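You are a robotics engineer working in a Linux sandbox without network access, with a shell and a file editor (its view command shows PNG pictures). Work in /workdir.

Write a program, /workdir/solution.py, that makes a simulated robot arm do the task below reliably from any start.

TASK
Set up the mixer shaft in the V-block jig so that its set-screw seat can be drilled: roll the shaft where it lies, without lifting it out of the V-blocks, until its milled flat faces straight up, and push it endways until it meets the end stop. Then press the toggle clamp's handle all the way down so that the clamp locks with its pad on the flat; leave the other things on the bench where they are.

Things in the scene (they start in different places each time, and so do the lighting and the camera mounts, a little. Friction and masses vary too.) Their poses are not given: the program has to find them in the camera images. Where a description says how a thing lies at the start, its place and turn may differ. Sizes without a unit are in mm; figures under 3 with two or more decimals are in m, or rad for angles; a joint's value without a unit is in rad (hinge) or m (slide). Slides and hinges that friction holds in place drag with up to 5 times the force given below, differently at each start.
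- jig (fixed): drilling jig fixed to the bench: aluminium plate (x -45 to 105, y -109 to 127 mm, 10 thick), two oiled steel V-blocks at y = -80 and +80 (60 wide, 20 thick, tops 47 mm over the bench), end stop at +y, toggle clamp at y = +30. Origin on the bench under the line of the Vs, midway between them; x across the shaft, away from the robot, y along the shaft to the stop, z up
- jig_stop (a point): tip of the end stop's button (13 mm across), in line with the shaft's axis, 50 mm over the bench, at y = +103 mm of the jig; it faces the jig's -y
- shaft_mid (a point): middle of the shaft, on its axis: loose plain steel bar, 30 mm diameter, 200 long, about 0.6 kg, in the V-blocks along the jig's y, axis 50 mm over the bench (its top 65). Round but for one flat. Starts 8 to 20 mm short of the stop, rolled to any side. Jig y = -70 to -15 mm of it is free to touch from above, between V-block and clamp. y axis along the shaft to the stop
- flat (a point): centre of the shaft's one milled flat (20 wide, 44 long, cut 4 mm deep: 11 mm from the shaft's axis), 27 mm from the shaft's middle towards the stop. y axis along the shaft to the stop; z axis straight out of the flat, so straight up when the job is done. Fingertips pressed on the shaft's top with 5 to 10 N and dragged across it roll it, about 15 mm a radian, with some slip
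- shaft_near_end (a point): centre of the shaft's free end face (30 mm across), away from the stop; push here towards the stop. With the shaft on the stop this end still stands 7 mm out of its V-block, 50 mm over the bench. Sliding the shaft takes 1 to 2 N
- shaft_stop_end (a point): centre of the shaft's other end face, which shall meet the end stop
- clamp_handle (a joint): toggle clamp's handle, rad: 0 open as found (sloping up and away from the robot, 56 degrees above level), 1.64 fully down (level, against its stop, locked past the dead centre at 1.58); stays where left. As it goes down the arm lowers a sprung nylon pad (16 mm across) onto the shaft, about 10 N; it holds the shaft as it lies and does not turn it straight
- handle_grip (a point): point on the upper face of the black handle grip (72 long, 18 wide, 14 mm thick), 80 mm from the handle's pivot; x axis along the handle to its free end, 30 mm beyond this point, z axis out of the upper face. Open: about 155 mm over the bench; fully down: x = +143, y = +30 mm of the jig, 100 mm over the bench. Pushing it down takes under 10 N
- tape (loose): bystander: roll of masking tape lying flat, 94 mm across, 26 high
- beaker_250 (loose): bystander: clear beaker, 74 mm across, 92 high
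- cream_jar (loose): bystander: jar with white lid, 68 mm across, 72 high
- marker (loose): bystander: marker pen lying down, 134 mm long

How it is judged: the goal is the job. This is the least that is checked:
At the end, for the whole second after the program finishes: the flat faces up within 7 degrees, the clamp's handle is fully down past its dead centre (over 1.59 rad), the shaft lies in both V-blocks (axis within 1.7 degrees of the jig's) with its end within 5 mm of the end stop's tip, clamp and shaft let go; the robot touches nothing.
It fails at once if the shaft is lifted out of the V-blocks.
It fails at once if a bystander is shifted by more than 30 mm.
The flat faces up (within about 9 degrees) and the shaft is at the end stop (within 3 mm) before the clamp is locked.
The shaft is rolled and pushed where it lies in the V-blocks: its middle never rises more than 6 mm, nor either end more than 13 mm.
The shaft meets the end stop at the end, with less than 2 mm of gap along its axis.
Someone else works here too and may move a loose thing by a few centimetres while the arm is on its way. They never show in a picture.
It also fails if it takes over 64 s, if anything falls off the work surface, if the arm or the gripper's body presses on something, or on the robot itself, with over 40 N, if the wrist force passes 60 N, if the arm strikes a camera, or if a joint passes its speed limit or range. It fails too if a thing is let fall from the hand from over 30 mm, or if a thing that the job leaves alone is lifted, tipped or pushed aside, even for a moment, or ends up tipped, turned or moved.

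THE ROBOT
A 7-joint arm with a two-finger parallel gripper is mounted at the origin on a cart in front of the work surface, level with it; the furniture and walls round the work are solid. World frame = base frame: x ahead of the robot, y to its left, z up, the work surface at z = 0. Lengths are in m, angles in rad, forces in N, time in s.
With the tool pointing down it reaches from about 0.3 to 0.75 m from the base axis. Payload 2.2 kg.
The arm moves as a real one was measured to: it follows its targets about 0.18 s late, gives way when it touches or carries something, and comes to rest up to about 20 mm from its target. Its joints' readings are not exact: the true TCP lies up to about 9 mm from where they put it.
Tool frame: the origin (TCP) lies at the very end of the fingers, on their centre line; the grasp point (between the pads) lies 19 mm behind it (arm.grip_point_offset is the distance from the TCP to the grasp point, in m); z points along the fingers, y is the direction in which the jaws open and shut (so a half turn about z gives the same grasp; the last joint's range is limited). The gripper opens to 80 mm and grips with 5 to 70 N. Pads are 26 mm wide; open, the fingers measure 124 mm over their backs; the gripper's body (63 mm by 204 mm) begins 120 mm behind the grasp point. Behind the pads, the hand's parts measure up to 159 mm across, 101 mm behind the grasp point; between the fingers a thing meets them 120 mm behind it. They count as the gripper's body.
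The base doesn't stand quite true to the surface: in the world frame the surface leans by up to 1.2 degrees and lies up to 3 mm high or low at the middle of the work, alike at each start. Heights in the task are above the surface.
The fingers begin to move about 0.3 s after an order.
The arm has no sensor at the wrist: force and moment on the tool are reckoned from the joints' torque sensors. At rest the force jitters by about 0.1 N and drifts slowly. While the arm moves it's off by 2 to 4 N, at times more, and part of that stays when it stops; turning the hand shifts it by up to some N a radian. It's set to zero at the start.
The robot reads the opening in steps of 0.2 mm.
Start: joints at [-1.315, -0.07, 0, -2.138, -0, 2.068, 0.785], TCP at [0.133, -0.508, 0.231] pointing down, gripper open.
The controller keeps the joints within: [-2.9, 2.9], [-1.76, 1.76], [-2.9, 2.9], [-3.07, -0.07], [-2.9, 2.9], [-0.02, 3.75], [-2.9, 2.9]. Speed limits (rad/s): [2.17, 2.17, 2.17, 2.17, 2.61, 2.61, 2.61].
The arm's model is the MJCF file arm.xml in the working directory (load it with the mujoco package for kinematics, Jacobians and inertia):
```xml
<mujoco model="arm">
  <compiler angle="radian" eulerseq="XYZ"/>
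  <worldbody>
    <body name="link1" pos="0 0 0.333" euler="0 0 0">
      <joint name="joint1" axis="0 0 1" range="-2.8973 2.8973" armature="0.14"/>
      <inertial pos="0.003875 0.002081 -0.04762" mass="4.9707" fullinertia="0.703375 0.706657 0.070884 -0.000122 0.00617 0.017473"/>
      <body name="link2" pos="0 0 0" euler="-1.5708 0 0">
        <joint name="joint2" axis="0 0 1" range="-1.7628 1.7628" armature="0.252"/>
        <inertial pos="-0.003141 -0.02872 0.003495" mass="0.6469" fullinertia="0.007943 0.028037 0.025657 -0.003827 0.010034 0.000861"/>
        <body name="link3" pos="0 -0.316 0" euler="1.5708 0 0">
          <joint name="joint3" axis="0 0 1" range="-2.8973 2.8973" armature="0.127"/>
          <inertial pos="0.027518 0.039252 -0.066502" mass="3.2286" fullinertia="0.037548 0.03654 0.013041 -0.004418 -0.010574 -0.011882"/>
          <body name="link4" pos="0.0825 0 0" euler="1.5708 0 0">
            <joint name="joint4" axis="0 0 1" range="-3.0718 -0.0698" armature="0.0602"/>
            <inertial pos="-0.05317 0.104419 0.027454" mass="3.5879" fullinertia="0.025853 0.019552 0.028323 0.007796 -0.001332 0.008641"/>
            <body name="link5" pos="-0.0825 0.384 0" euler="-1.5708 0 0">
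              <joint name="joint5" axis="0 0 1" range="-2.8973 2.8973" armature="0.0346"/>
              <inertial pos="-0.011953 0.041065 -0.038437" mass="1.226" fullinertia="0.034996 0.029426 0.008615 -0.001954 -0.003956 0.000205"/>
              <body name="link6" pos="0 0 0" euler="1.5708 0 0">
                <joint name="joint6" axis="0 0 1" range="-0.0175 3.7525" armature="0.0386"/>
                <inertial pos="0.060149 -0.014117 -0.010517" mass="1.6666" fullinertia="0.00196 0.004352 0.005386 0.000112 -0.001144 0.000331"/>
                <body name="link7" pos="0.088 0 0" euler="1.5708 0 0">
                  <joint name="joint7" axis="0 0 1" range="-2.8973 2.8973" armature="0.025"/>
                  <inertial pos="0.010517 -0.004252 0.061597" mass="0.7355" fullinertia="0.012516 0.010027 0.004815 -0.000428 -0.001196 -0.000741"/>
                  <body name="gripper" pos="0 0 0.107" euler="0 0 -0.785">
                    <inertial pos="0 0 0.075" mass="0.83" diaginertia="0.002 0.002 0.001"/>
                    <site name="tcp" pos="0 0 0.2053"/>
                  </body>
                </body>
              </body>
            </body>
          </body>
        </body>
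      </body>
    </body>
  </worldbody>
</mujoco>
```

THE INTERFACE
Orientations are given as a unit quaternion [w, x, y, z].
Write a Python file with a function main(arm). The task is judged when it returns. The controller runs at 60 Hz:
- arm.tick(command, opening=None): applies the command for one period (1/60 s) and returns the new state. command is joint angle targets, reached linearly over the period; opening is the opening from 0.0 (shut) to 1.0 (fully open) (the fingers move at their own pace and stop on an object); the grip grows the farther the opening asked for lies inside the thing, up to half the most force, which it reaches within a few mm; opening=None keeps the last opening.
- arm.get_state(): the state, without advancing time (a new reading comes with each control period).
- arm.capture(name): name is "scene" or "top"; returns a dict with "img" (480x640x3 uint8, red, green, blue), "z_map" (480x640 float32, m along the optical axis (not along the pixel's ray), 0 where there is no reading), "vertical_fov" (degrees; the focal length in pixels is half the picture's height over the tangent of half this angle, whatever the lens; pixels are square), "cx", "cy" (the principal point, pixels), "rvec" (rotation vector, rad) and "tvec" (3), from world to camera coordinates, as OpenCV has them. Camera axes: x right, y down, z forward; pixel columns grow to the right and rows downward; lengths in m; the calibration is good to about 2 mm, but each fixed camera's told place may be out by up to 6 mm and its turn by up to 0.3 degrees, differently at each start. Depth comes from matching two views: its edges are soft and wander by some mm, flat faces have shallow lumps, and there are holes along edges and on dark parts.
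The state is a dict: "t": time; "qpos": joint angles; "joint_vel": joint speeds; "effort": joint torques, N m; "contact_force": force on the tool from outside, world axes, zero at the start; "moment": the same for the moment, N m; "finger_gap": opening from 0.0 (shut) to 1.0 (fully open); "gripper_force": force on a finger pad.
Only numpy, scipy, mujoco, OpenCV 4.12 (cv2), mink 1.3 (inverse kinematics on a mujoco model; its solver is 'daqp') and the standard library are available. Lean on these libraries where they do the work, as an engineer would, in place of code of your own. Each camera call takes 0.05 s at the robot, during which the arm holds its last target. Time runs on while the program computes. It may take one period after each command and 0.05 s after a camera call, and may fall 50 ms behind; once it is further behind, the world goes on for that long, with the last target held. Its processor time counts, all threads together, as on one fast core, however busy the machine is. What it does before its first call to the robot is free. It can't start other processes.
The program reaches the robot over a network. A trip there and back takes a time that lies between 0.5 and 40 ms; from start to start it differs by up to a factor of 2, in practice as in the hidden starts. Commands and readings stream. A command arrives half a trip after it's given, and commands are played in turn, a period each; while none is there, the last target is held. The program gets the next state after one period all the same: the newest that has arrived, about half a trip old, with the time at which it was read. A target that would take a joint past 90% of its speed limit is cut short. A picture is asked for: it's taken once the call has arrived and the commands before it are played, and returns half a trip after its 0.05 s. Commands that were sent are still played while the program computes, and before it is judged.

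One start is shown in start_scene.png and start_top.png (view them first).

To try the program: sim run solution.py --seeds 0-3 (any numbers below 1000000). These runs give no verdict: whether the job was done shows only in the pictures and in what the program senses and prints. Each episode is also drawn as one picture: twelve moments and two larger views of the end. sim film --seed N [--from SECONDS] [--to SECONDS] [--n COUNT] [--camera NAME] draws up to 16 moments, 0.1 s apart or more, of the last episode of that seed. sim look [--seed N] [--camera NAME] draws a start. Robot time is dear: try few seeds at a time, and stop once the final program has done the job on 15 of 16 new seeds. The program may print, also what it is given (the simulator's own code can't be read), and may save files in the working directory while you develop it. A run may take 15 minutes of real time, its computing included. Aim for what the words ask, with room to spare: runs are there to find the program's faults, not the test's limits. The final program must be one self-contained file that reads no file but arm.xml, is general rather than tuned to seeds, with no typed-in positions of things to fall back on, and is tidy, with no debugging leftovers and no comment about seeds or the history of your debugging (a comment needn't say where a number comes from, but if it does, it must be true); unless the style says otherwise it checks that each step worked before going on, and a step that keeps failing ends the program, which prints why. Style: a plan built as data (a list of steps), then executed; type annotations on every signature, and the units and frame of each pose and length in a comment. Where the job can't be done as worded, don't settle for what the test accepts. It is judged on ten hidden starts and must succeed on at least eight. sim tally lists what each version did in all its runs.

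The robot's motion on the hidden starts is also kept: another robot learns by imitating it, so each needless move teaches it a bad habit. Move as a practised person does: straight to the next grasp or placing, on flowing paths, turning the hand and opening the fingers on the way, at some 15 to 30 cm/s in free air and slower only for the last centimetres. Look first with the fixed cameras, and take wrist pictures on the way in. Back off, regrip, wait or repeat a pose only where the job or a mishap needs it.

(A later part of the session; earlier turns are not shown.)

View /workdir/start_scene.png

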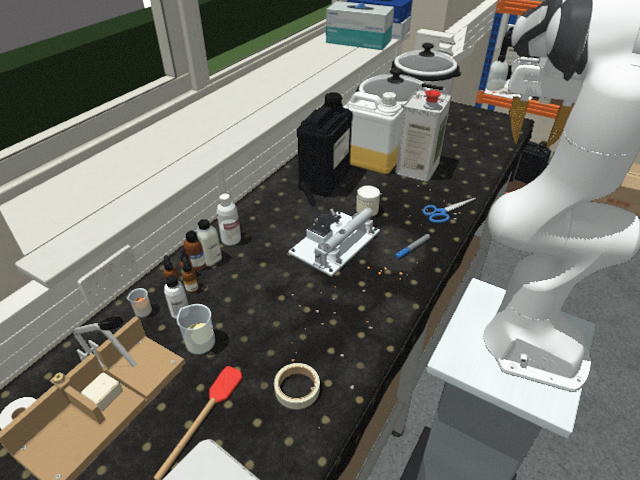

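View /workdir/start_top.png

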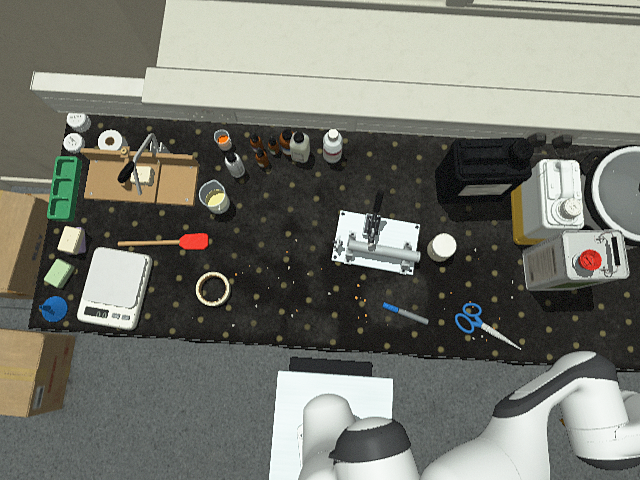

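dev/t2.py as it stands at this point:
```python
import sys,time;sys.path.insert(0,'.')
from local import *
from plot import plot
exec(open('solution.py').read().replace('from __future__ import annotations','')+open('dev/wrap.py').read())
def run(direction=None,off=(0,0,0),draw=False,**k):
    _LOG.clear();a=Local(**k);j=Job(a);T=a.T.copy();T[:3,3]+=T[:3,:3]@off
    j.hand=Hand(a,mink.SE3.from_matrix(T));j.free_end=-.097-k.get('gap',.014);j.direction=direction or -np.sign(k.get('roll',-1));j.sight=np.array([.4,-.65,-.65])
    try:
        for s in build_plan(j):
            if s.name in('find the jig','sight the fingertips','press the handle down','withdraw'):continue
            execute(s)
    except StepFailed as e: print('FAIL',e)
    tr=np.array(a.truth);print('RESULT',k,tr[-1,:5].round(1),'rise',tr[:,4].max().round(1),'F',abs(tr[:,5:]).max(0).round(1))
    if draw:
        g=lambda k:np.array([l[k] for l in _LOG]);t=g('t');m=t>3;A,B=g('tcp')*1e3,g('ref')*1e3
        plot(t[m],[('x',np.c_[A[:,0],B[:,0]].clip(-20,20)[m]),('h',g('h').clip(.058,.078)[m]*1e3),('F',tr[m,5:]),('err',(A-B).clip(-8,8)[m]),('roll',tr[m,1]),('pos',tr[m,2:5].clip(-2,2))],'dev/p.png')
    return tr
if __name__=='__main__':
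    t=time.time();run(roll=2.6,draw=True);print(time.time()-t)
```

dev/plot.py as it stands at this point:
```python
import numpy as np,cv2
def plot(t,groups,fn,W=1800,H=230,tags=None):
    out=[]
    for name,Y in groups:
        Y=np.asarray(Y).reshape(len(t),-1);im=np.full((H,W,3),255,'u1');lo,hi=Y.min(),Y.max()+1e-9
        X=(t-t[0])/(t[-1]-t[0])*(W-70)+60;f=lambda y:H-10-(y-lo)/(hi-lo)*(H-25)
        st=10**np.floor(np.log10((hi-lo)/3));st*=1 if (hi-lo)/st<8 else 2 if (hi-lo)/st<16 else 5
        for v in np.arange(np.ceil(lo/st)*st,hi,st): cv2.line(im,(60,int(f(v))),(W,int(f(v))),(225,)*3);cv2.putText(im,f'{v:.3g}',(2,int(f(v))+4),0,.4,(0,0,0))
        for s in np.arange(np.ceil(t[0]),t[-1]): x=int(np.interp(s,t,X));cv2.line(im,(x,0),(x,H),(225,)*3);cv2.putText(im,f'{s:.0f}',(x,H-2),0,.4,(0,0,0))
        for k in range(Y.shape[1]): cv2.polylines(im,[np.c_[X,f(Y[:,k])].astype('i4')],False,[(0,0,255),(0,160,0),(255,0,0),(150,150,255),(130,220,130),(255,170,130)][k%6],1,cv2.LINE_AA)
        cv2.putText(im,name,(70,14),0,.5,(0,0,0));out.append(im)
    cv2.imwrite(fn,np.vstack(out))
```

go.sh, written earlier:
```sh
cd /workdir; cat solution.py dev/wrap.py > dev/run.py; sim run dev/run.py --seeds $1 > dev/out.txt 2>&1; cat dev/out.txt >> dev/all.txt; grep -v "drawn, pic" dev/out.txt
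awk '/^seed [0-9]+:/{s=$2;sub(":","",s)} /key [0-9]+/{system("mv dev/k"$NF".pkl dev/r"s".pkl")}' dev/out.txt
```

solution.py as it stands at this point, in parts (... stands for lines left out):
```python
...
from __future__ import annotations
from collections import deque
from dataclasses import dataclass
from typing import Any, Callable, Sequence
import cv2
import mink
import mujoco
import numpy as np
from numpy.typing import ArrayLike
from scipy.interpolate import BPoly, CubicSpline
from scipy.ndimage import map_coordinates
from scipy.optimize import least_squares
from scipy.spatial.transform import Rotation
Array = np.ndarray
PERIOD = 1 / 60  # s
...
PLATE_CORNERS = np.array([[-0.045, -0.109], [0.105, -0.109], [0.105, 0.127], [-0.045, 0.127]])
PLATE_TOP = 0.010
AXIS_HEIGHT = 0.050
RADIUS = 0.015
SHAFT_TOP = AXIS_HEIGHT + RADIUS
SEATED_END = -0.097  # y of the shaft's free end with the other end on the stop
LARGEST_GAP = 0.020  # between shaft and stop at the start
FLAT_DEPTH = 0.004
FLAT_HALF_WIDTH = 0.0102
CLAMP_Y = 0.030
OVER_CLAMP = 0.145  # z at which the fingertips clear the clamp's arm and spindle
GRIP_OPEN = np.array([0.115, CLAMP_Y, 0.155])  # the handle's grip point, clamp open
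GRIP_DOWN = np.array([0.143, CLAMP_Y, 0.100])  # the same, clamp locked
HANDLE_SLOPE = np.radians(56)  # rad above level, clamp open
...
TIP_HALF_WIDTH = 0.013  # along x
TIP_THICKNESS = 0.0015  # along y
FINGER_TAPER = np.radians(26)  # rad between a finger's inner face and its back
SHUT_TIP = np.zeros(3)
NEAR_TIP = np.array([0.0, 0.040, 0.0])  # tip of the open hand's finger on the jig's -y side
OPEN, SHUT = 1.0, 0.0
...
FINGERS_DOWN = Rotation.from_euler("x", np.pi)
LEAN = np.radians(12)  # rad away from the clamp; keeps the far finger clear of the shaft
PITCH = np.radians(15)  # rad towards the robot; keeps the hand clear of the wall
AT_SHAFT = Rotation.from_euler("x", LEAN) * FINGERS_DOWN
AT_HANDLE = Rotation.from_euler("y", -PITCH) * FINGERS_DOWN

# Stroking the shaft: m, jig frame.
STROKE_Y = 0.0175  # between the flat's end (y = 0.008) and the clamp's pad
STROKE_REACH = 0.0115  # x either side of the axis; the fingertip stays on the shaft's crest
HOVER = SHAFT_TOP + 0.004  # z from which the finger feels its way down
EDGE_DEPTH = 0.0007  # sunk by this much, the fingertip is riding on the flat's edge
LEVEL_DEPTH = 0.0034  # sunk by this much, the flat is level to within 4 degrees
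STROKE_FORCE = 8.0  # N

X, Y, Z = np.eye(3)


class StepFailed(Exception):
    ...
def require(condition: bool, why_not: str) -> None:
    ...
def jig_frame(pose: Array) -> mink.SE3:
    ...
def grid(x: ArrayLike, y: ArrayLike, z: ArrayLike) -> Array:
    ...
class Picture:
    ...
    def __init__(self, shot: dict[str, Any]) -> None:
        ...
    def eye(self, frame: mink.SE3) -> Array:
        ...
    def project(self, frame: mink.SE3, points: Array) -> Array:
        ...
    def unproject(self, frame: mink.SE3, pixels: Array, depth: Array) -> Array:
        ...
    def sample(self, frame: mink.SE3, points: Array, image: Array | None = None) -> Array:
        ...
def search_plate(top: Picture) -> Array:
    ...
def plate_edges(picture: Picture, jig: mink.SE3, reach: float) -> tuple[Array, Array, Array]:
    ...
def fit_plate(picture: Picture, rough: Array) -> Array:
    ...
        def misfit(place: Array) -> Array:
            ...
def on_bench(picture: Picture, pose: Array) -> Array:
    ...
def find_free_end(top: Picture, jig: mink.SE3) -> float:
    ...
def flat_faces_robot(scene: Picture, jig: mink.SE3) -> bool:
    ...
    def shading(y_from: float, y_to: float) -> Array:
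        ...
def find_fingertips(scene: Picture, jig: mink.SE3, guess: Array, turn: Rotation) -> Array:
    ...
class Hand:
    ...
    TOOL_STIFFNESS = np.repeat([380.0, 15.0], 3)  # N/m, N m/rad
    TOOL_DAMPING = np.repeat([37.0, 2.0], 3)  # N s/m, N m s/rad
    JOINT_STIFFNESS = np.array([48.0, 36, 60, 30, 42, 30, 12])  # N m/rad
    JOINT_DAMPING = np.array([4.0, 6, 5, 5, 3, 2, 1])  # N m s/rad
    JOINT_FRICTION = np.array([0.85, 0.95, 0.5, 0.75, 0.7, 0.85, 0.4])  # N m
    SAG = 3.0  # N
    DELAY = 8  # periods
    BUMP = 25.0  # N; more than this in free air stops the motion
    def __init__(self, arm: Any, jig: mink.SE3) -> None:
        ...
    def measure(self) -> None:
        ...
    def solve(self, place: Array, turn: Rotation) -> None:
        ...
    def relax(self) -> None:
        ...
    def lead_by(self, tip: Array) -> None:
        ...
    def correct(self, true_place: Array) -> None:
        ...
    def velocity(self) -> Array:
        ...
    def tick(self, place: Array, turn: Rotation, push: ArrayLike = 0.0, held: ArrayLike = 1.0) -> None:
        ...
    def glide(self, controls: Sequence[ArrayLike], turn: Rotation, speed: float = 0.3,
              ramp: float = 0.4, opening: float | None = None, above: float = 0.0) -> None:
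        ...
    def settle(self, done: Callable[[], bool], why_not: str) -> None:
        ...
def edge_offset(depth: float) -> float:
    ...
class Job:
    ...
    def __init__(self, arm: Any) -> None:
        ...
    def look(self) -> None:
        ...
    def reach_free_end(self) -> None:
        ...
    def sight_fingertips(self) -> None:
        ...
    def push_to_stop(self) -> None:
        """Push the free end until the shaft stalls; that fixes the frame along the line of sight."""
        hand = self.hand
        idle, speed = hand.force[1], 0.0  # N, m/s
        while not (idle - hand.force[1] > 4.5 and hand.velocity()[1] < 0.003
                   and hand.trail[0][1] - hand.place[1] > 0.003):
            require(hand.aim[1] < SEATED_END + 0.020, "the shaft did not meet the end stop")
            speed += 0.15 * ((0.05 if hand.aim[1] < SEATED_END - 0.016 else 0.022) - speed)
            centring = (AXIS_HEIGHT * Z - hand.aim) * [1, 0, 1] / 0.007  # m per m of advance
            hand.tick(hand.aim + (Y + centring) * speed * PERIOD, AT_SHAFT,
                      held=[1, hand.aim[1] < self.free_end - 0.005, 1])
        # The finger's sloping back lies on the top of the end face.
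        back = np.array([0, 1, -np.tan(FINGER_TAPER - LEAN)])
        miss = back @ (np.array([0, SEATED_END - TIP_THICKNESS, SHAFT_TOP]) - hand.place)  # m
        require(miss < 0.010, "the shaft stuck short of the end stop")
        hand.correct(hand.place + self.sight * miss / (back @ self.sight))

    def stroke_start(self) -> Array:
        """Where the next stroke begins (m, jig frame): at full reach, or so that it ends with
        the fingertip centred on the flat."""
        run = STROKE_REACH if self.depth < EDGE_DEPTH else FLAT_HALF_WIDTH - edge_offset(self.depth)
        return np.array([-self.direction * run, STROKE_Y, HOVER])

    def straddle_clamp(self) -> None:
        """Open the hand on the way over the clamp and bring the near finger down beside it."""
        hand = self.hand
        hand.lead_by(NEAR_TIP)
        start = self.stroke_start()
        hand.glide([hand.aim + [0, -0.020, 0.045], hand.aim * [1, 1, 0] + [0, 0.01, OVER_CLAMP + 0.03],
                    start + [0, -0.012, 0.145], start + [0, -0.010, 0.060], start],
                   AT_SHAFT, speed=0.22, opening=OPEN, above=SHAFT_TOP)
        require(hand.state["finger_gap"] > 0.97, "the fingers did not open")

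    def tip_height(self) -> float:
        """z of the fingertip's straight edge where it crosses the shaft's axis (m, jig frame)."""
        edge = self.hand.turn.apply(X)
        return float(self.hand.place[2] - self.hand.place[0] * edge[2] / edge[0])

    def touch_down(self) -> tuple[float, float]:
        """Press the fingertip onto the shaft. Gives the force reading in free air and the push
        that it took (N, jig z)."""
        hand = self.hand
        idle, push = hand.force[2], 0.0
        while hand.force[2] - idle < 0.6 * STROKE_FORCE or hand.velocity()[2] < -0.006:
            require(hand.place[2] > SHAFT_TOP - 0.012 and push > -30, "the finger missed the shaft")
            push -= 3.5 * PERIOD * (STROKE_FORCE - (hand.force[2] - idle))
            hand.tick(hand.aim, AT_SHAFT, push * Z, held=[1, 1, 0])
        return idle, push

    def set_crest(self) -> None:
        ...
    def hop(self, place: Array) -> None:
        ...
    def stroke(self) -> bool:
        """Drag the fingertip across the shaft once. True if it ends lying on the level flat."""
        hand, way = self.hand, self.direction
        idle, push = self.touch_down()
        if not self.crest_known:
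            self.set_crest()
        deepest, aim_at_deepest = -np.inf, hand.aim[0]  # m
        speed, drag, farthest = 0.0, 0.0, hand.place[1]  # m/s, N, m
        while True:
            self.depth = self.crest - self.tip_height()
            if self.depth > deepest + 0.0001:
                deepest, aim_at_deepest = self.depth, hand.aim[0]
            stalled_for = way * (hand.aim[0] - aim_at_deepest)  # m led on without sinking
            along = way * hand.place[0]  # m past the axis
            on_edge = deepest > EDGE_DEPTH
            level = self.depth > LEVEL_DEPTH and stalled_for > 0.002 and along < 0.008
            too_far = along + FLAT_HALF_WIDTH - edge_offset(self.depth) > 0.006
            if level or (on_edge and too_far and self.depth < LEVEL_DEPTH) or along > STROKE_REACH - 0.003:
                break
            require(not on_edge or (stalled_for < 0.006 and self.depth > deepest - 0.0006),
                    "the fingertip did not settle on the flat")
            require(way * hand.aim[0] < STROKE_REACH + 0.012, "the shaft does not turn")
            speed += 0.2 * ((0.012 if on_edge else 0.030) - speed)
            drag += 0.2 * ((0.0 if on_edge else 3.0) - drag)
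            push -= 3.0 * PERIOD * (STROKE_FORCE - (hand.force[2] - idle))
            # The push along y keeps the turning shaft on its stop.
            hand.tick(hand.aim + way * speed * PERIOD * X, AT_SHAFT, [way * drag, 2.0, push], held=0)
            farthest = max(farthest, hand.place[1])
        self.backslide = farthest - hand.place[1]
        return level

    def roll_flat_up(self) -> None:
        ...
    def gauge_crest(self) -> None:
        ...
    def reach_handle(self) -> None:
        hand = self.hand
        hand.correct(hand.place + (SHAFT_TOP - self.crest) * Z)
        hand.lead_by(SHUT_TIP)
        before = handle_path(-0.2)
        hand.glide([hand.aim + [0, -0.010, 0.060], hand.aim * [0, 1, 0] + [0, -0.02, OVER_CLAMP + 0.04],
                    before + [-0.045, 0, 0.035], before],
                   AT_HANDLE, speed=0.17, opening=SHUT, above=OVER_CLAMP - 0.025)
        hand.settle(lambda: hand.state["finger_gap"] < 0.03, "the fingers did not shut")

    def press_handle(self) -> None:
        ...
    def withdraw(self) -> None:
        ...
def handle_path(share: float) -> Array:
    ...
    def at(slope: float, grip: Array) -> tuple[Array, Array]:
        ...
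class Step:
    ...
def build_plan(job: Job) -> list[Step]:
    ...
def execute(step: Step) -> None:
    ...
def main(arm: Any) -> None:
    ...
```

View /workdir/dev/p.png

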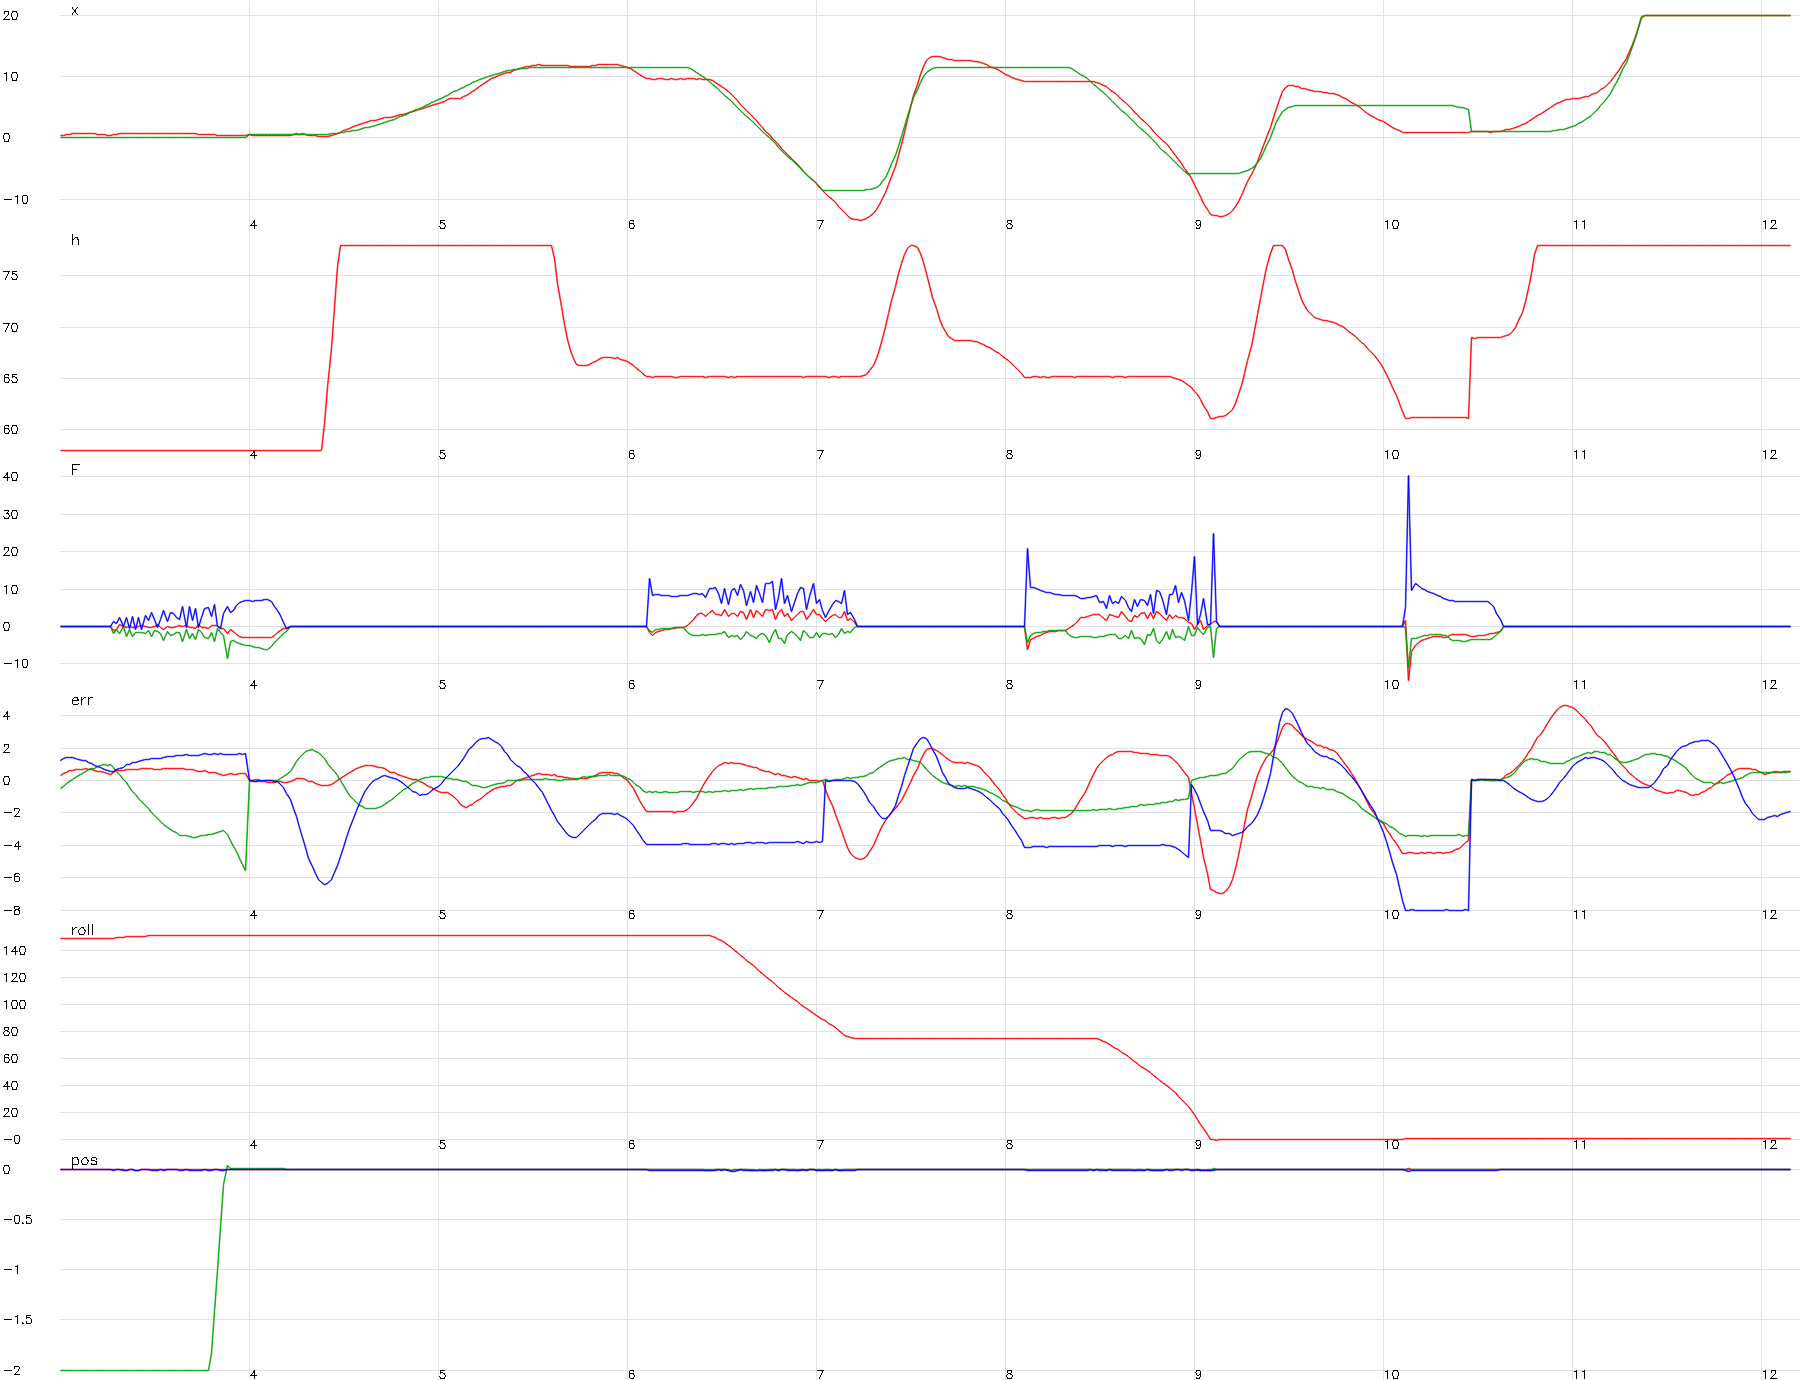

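```bash
cd /workdir; python - <<'E'
s=open('solution.py').read()
def rep(a,b):
    global s
    assert s.count(a)==1,a
    s=s.replace(a,b)
rep("held=[1, hand.aim[1] < self.free_end - 0.005, 1])","held=hand.aim[1] < self.free_end - 0.005)")
rep("""        idle, push = hand.force[2], 0.0
        while hand.force[2] - idle < 0.6 * STROKE_FORCE or hand.velocity()[2] < -0.006:
            require(hand.place[2] > SHAFT_TOP - 0.012 and push > -30, "the finger missed the shaft")
            push -= 3.5 * PERIOD * (STROKE_FORCE - (hand.force[2] - idle))
            hand.tick(hand.aim, AT_SHAFT, push * Z, held=[1, 1, 0])
        return idle, push
""","""        idle, speed = hand.force[2], 0.0  # N, m/s
        while hand.force[2] - idle < 4.0 or hand.velocity()[2] < -0.006:
            require(hand.aim[2] > SHAFT_TOP - 0.020, "the finger missed the shaft")
            speed += 0.25 * (0.022 - speed)
            hand.tick(hand.aim - speed * PERIOD * Z, AT_SHAFT, held=[1, 1, 0])
        return idle
""")
rep('''def touch_down(self) -> tuple[float, float]:
        """Press the fingertip onto the shaft. Gives the force reading in free air and the push
        that it took (N, jig z)."""''','''def touch_down(self) -> float:
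        """Press the fingertip onto the shaft. Gives the force reading in free air (N, jig z)."""''')
rep("idle, push = self.touch_down()","idle, push = self.touch_down(), 0.0  # N")
rep("FLAT_HALF_WIDTH - edge_offset(self.depth)\n        return","0.004\n        return")
rep("EDGE_DEPTH = 0.0007","EDGE_DEPTH = 0.0005")
rep("0.012 if on_edge else 0.030","0.012 if on_edge else 0.025")
rep("speed=0.22, opening=OPEN, above=SHAFT_TOP)","speed=0.17, opening=OPEN, above=AXIS_HEIGHT + 0.004)")
rep("above=OVER_CLAMP - 0.025","above=SHAFT_TOP + 0.030")
open('solution.py','w').write(s)
E
python dev/t2.py; bash dev/go.sh 7,5
cat > dev/pl.py <<'E'
import sys,pickle,numpy as np
from plot import plot
L=pickle.load(open(f'dev/r{sys.argv[1]}.pkl','rb'))['log'];L=[l for l in L if l['t']>3 and l['tag']!='after'];g=lambda k:np.array([l[k] for l in L])
A,B=g('tcp')*1e3,g('ref')*1e3
plot(g('t'),[('x',np.c_[A[:,0],B[:,0]].clip(-20,20)),('y',np.c_[A[:,1],B[:,1]].clip(8,32)),('h',g('h').clip(.058,.072)*1e3),('z,gap',np.c_[A[:,2],B[:,2],g('gap')*100]),('F',g('F')),('err',(A-B).clip(-8,8)),('Rerr',np.degrees(g('Rerr')).clip(-2,2))],'dev/p.png',H=200)
E
python dev/pl.py 7
```

View /workdir/dev/p.png

```text
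reach_free_end t=2.7 at [  -0.3 -133.1   59.5] F=[-1.7  1.4  0.7] dir -1.0 depth 0.0 crest 0.0 back 0.0
correct [ 0.1 -0.1 -0.1]
push_to_stop t=4.0 at [   0.6 -101.8   52. ] F=[-3.4 -3.4  6.4] dir -1.0 depth 0.0 crest 0.0 back 0.0
straddle_clamp t=6.1 at [11.6 17.7 68.2] F=[-1.2  0.3 -1.5] dir -1.0 depth 0.0 crest 0.0 back 0.0
stroke t=7.7 at [-8.6 19.3 65.1] F=[ 0.9 -1.4  6.4] dir -1.0 depth -0.0 crest 65.1 back 0.0
stroke t=9.6 at [-3.3 17.6 64.6] F=[ 1.4 -1.5  9.1] dir -1.0 depth 0.5 crest 65.1 back 0.0
stroke t=11.2 at [ 5.3 16.7 61.2] F=[-1.7 -1.9  5.3] dir -1.0 depth 4.0 crest 65.1 back 0.1
correct [ 0.   0.  -0.1]
reach_handle t=12.7 at [ 97.1  30.2 167.4] F=[-3.   0.9  0.9] dir -1.0 depth 4.0 crest 65.1 back 0.1
RESULT {'roll': 2.6} [12.7 -0.1  0.   0.  -0. ] rise 0.0 F [ 5.6  8.6 17.6]
6.100700616836548
seed 7: ran (17.43 s, 0.31 s of it while the program computed)
  peaks (forces smoothed over 0.04 s; joint_speed as a share of its limit): {'wrist_N': 22.33, 'joint_speed': 0.65}
  printed:
    look t=0.5 at [-261.  -684.5  234.1] F=[0. 0. 0.] dir 1.0 depth 0.0 crest 0.0 back 0.0
    reach_free_end t=3.2 at [-1.000e-01 -1.324e+02  5.930e+01] F=[-1.5  0.3 -0.4] dir 1.0 depth 0.0 crest 0.0 back 0.0
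    correct [-4.1  3.2 -2. ]
    correct [-2.3  2.9  3.2]
    push_to_stop t=4.5 at [  -3.4 -101.7   52.3] F=[-2.8 -4.6  2.2] dir 1.0 depth 0.0 crest 0.0 back 0.0
    straddle_clamp t=6.6 at [-11.8  16.4  67.6] F=[-1.5  0.5  0.6] dir 1.0 depth 0.0 crest 0.0 back 0.0
    stroke t=7.9 at [ 4.  19.  64.6] F=[-5.  -1.5  7.6] dir 1.0 depth 0.5 crest 65.1 back 0.1
    stroke t=9.8 at [-1.1 17.1 61.5] F=[-6.8 -2.9 10.2] dir 1.0 depth 3.7 crest 65.1 back 0.3
    correct [ 0.   0.  -0.1]
    reach_handle t=11.3 at [ 95.6  29.2 165.7] F=[-1.2  0.4 -0.7] dir 1.0 depth 3.7 crest 65.1 back 0.3
    press_handle t=14.4 at [146.8  29.9  95.6] F=[-10.   -3.8  19. ] dir 1.0 depth 3.7 crest 65.1 back 0.3
    Gave up at 'press the handle down': the handle did not go all the way down
    key 38176
seed 5: ran (18.64 s, 0.19 s of it while the program computed)
  peaks (forces smoothed over 0.04 s; joint_speed as a share of its limit): {'wrist_N': 21.84, 'joint_speed': 0.51}
  printed:
    look t=0.3 at [-366.2 -548.4  231. ] F=[0. 0. 0.] dir -1.0 depth 0.0 crest 0.0 back 0.0
    reach_free_end t=2.9 at [  -1.7 -138.6   62.2] F=[-0.9 -3.1 -0.4] dir -1.0 depth 0.0 crest 0.0 back 0.0
    correct [ 1.7  3.6 -0.9]
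    correct [-0.8  1.1  1. ]
    push_to_stop t=4.4 at [   0.3 -101.5   53. ] F=[-0.9 -7.7  1.9] dir -1.0 depth 0.0 crest 0.0 back 0.0
    straddle_clamp t=6.6 at [10.4 14.8 69.1] F=[ 0.8 -2.7 -0.6] dir -1.0 depth 0.0 crest 0.0 back 0.0
    stroke t=8.4 at [-2.1 17.3 63.1] F=[ 3.6 -5.   7.2] dir -1.0 depth 1.3 crest 64.5 back 0.0
    stroke t=11.1 at [ 0.5 16.5 61.1] F=[ 3.7 -4.2  8.2] dir -1.0 depth 3.4 crest 64.5 back 0.1
    correct [0.  0.  0.5]
    reach_handle t=12.6 at [ 95.1  29.9 165.7] F=[-1.8 -2.7 -1.1] dir -1.0 depth 3.4 crest 64.5 back 0.1
    press_handle t=15.7 at [146.   30.3  96.7] F=[-9.8 -3.8 18.2] dir -1.0 depth 3.4 crest 64.5 back 0.1
    Gave up at 'press the handle down': the handle did not go all the way down
    key 71033
2 run
```

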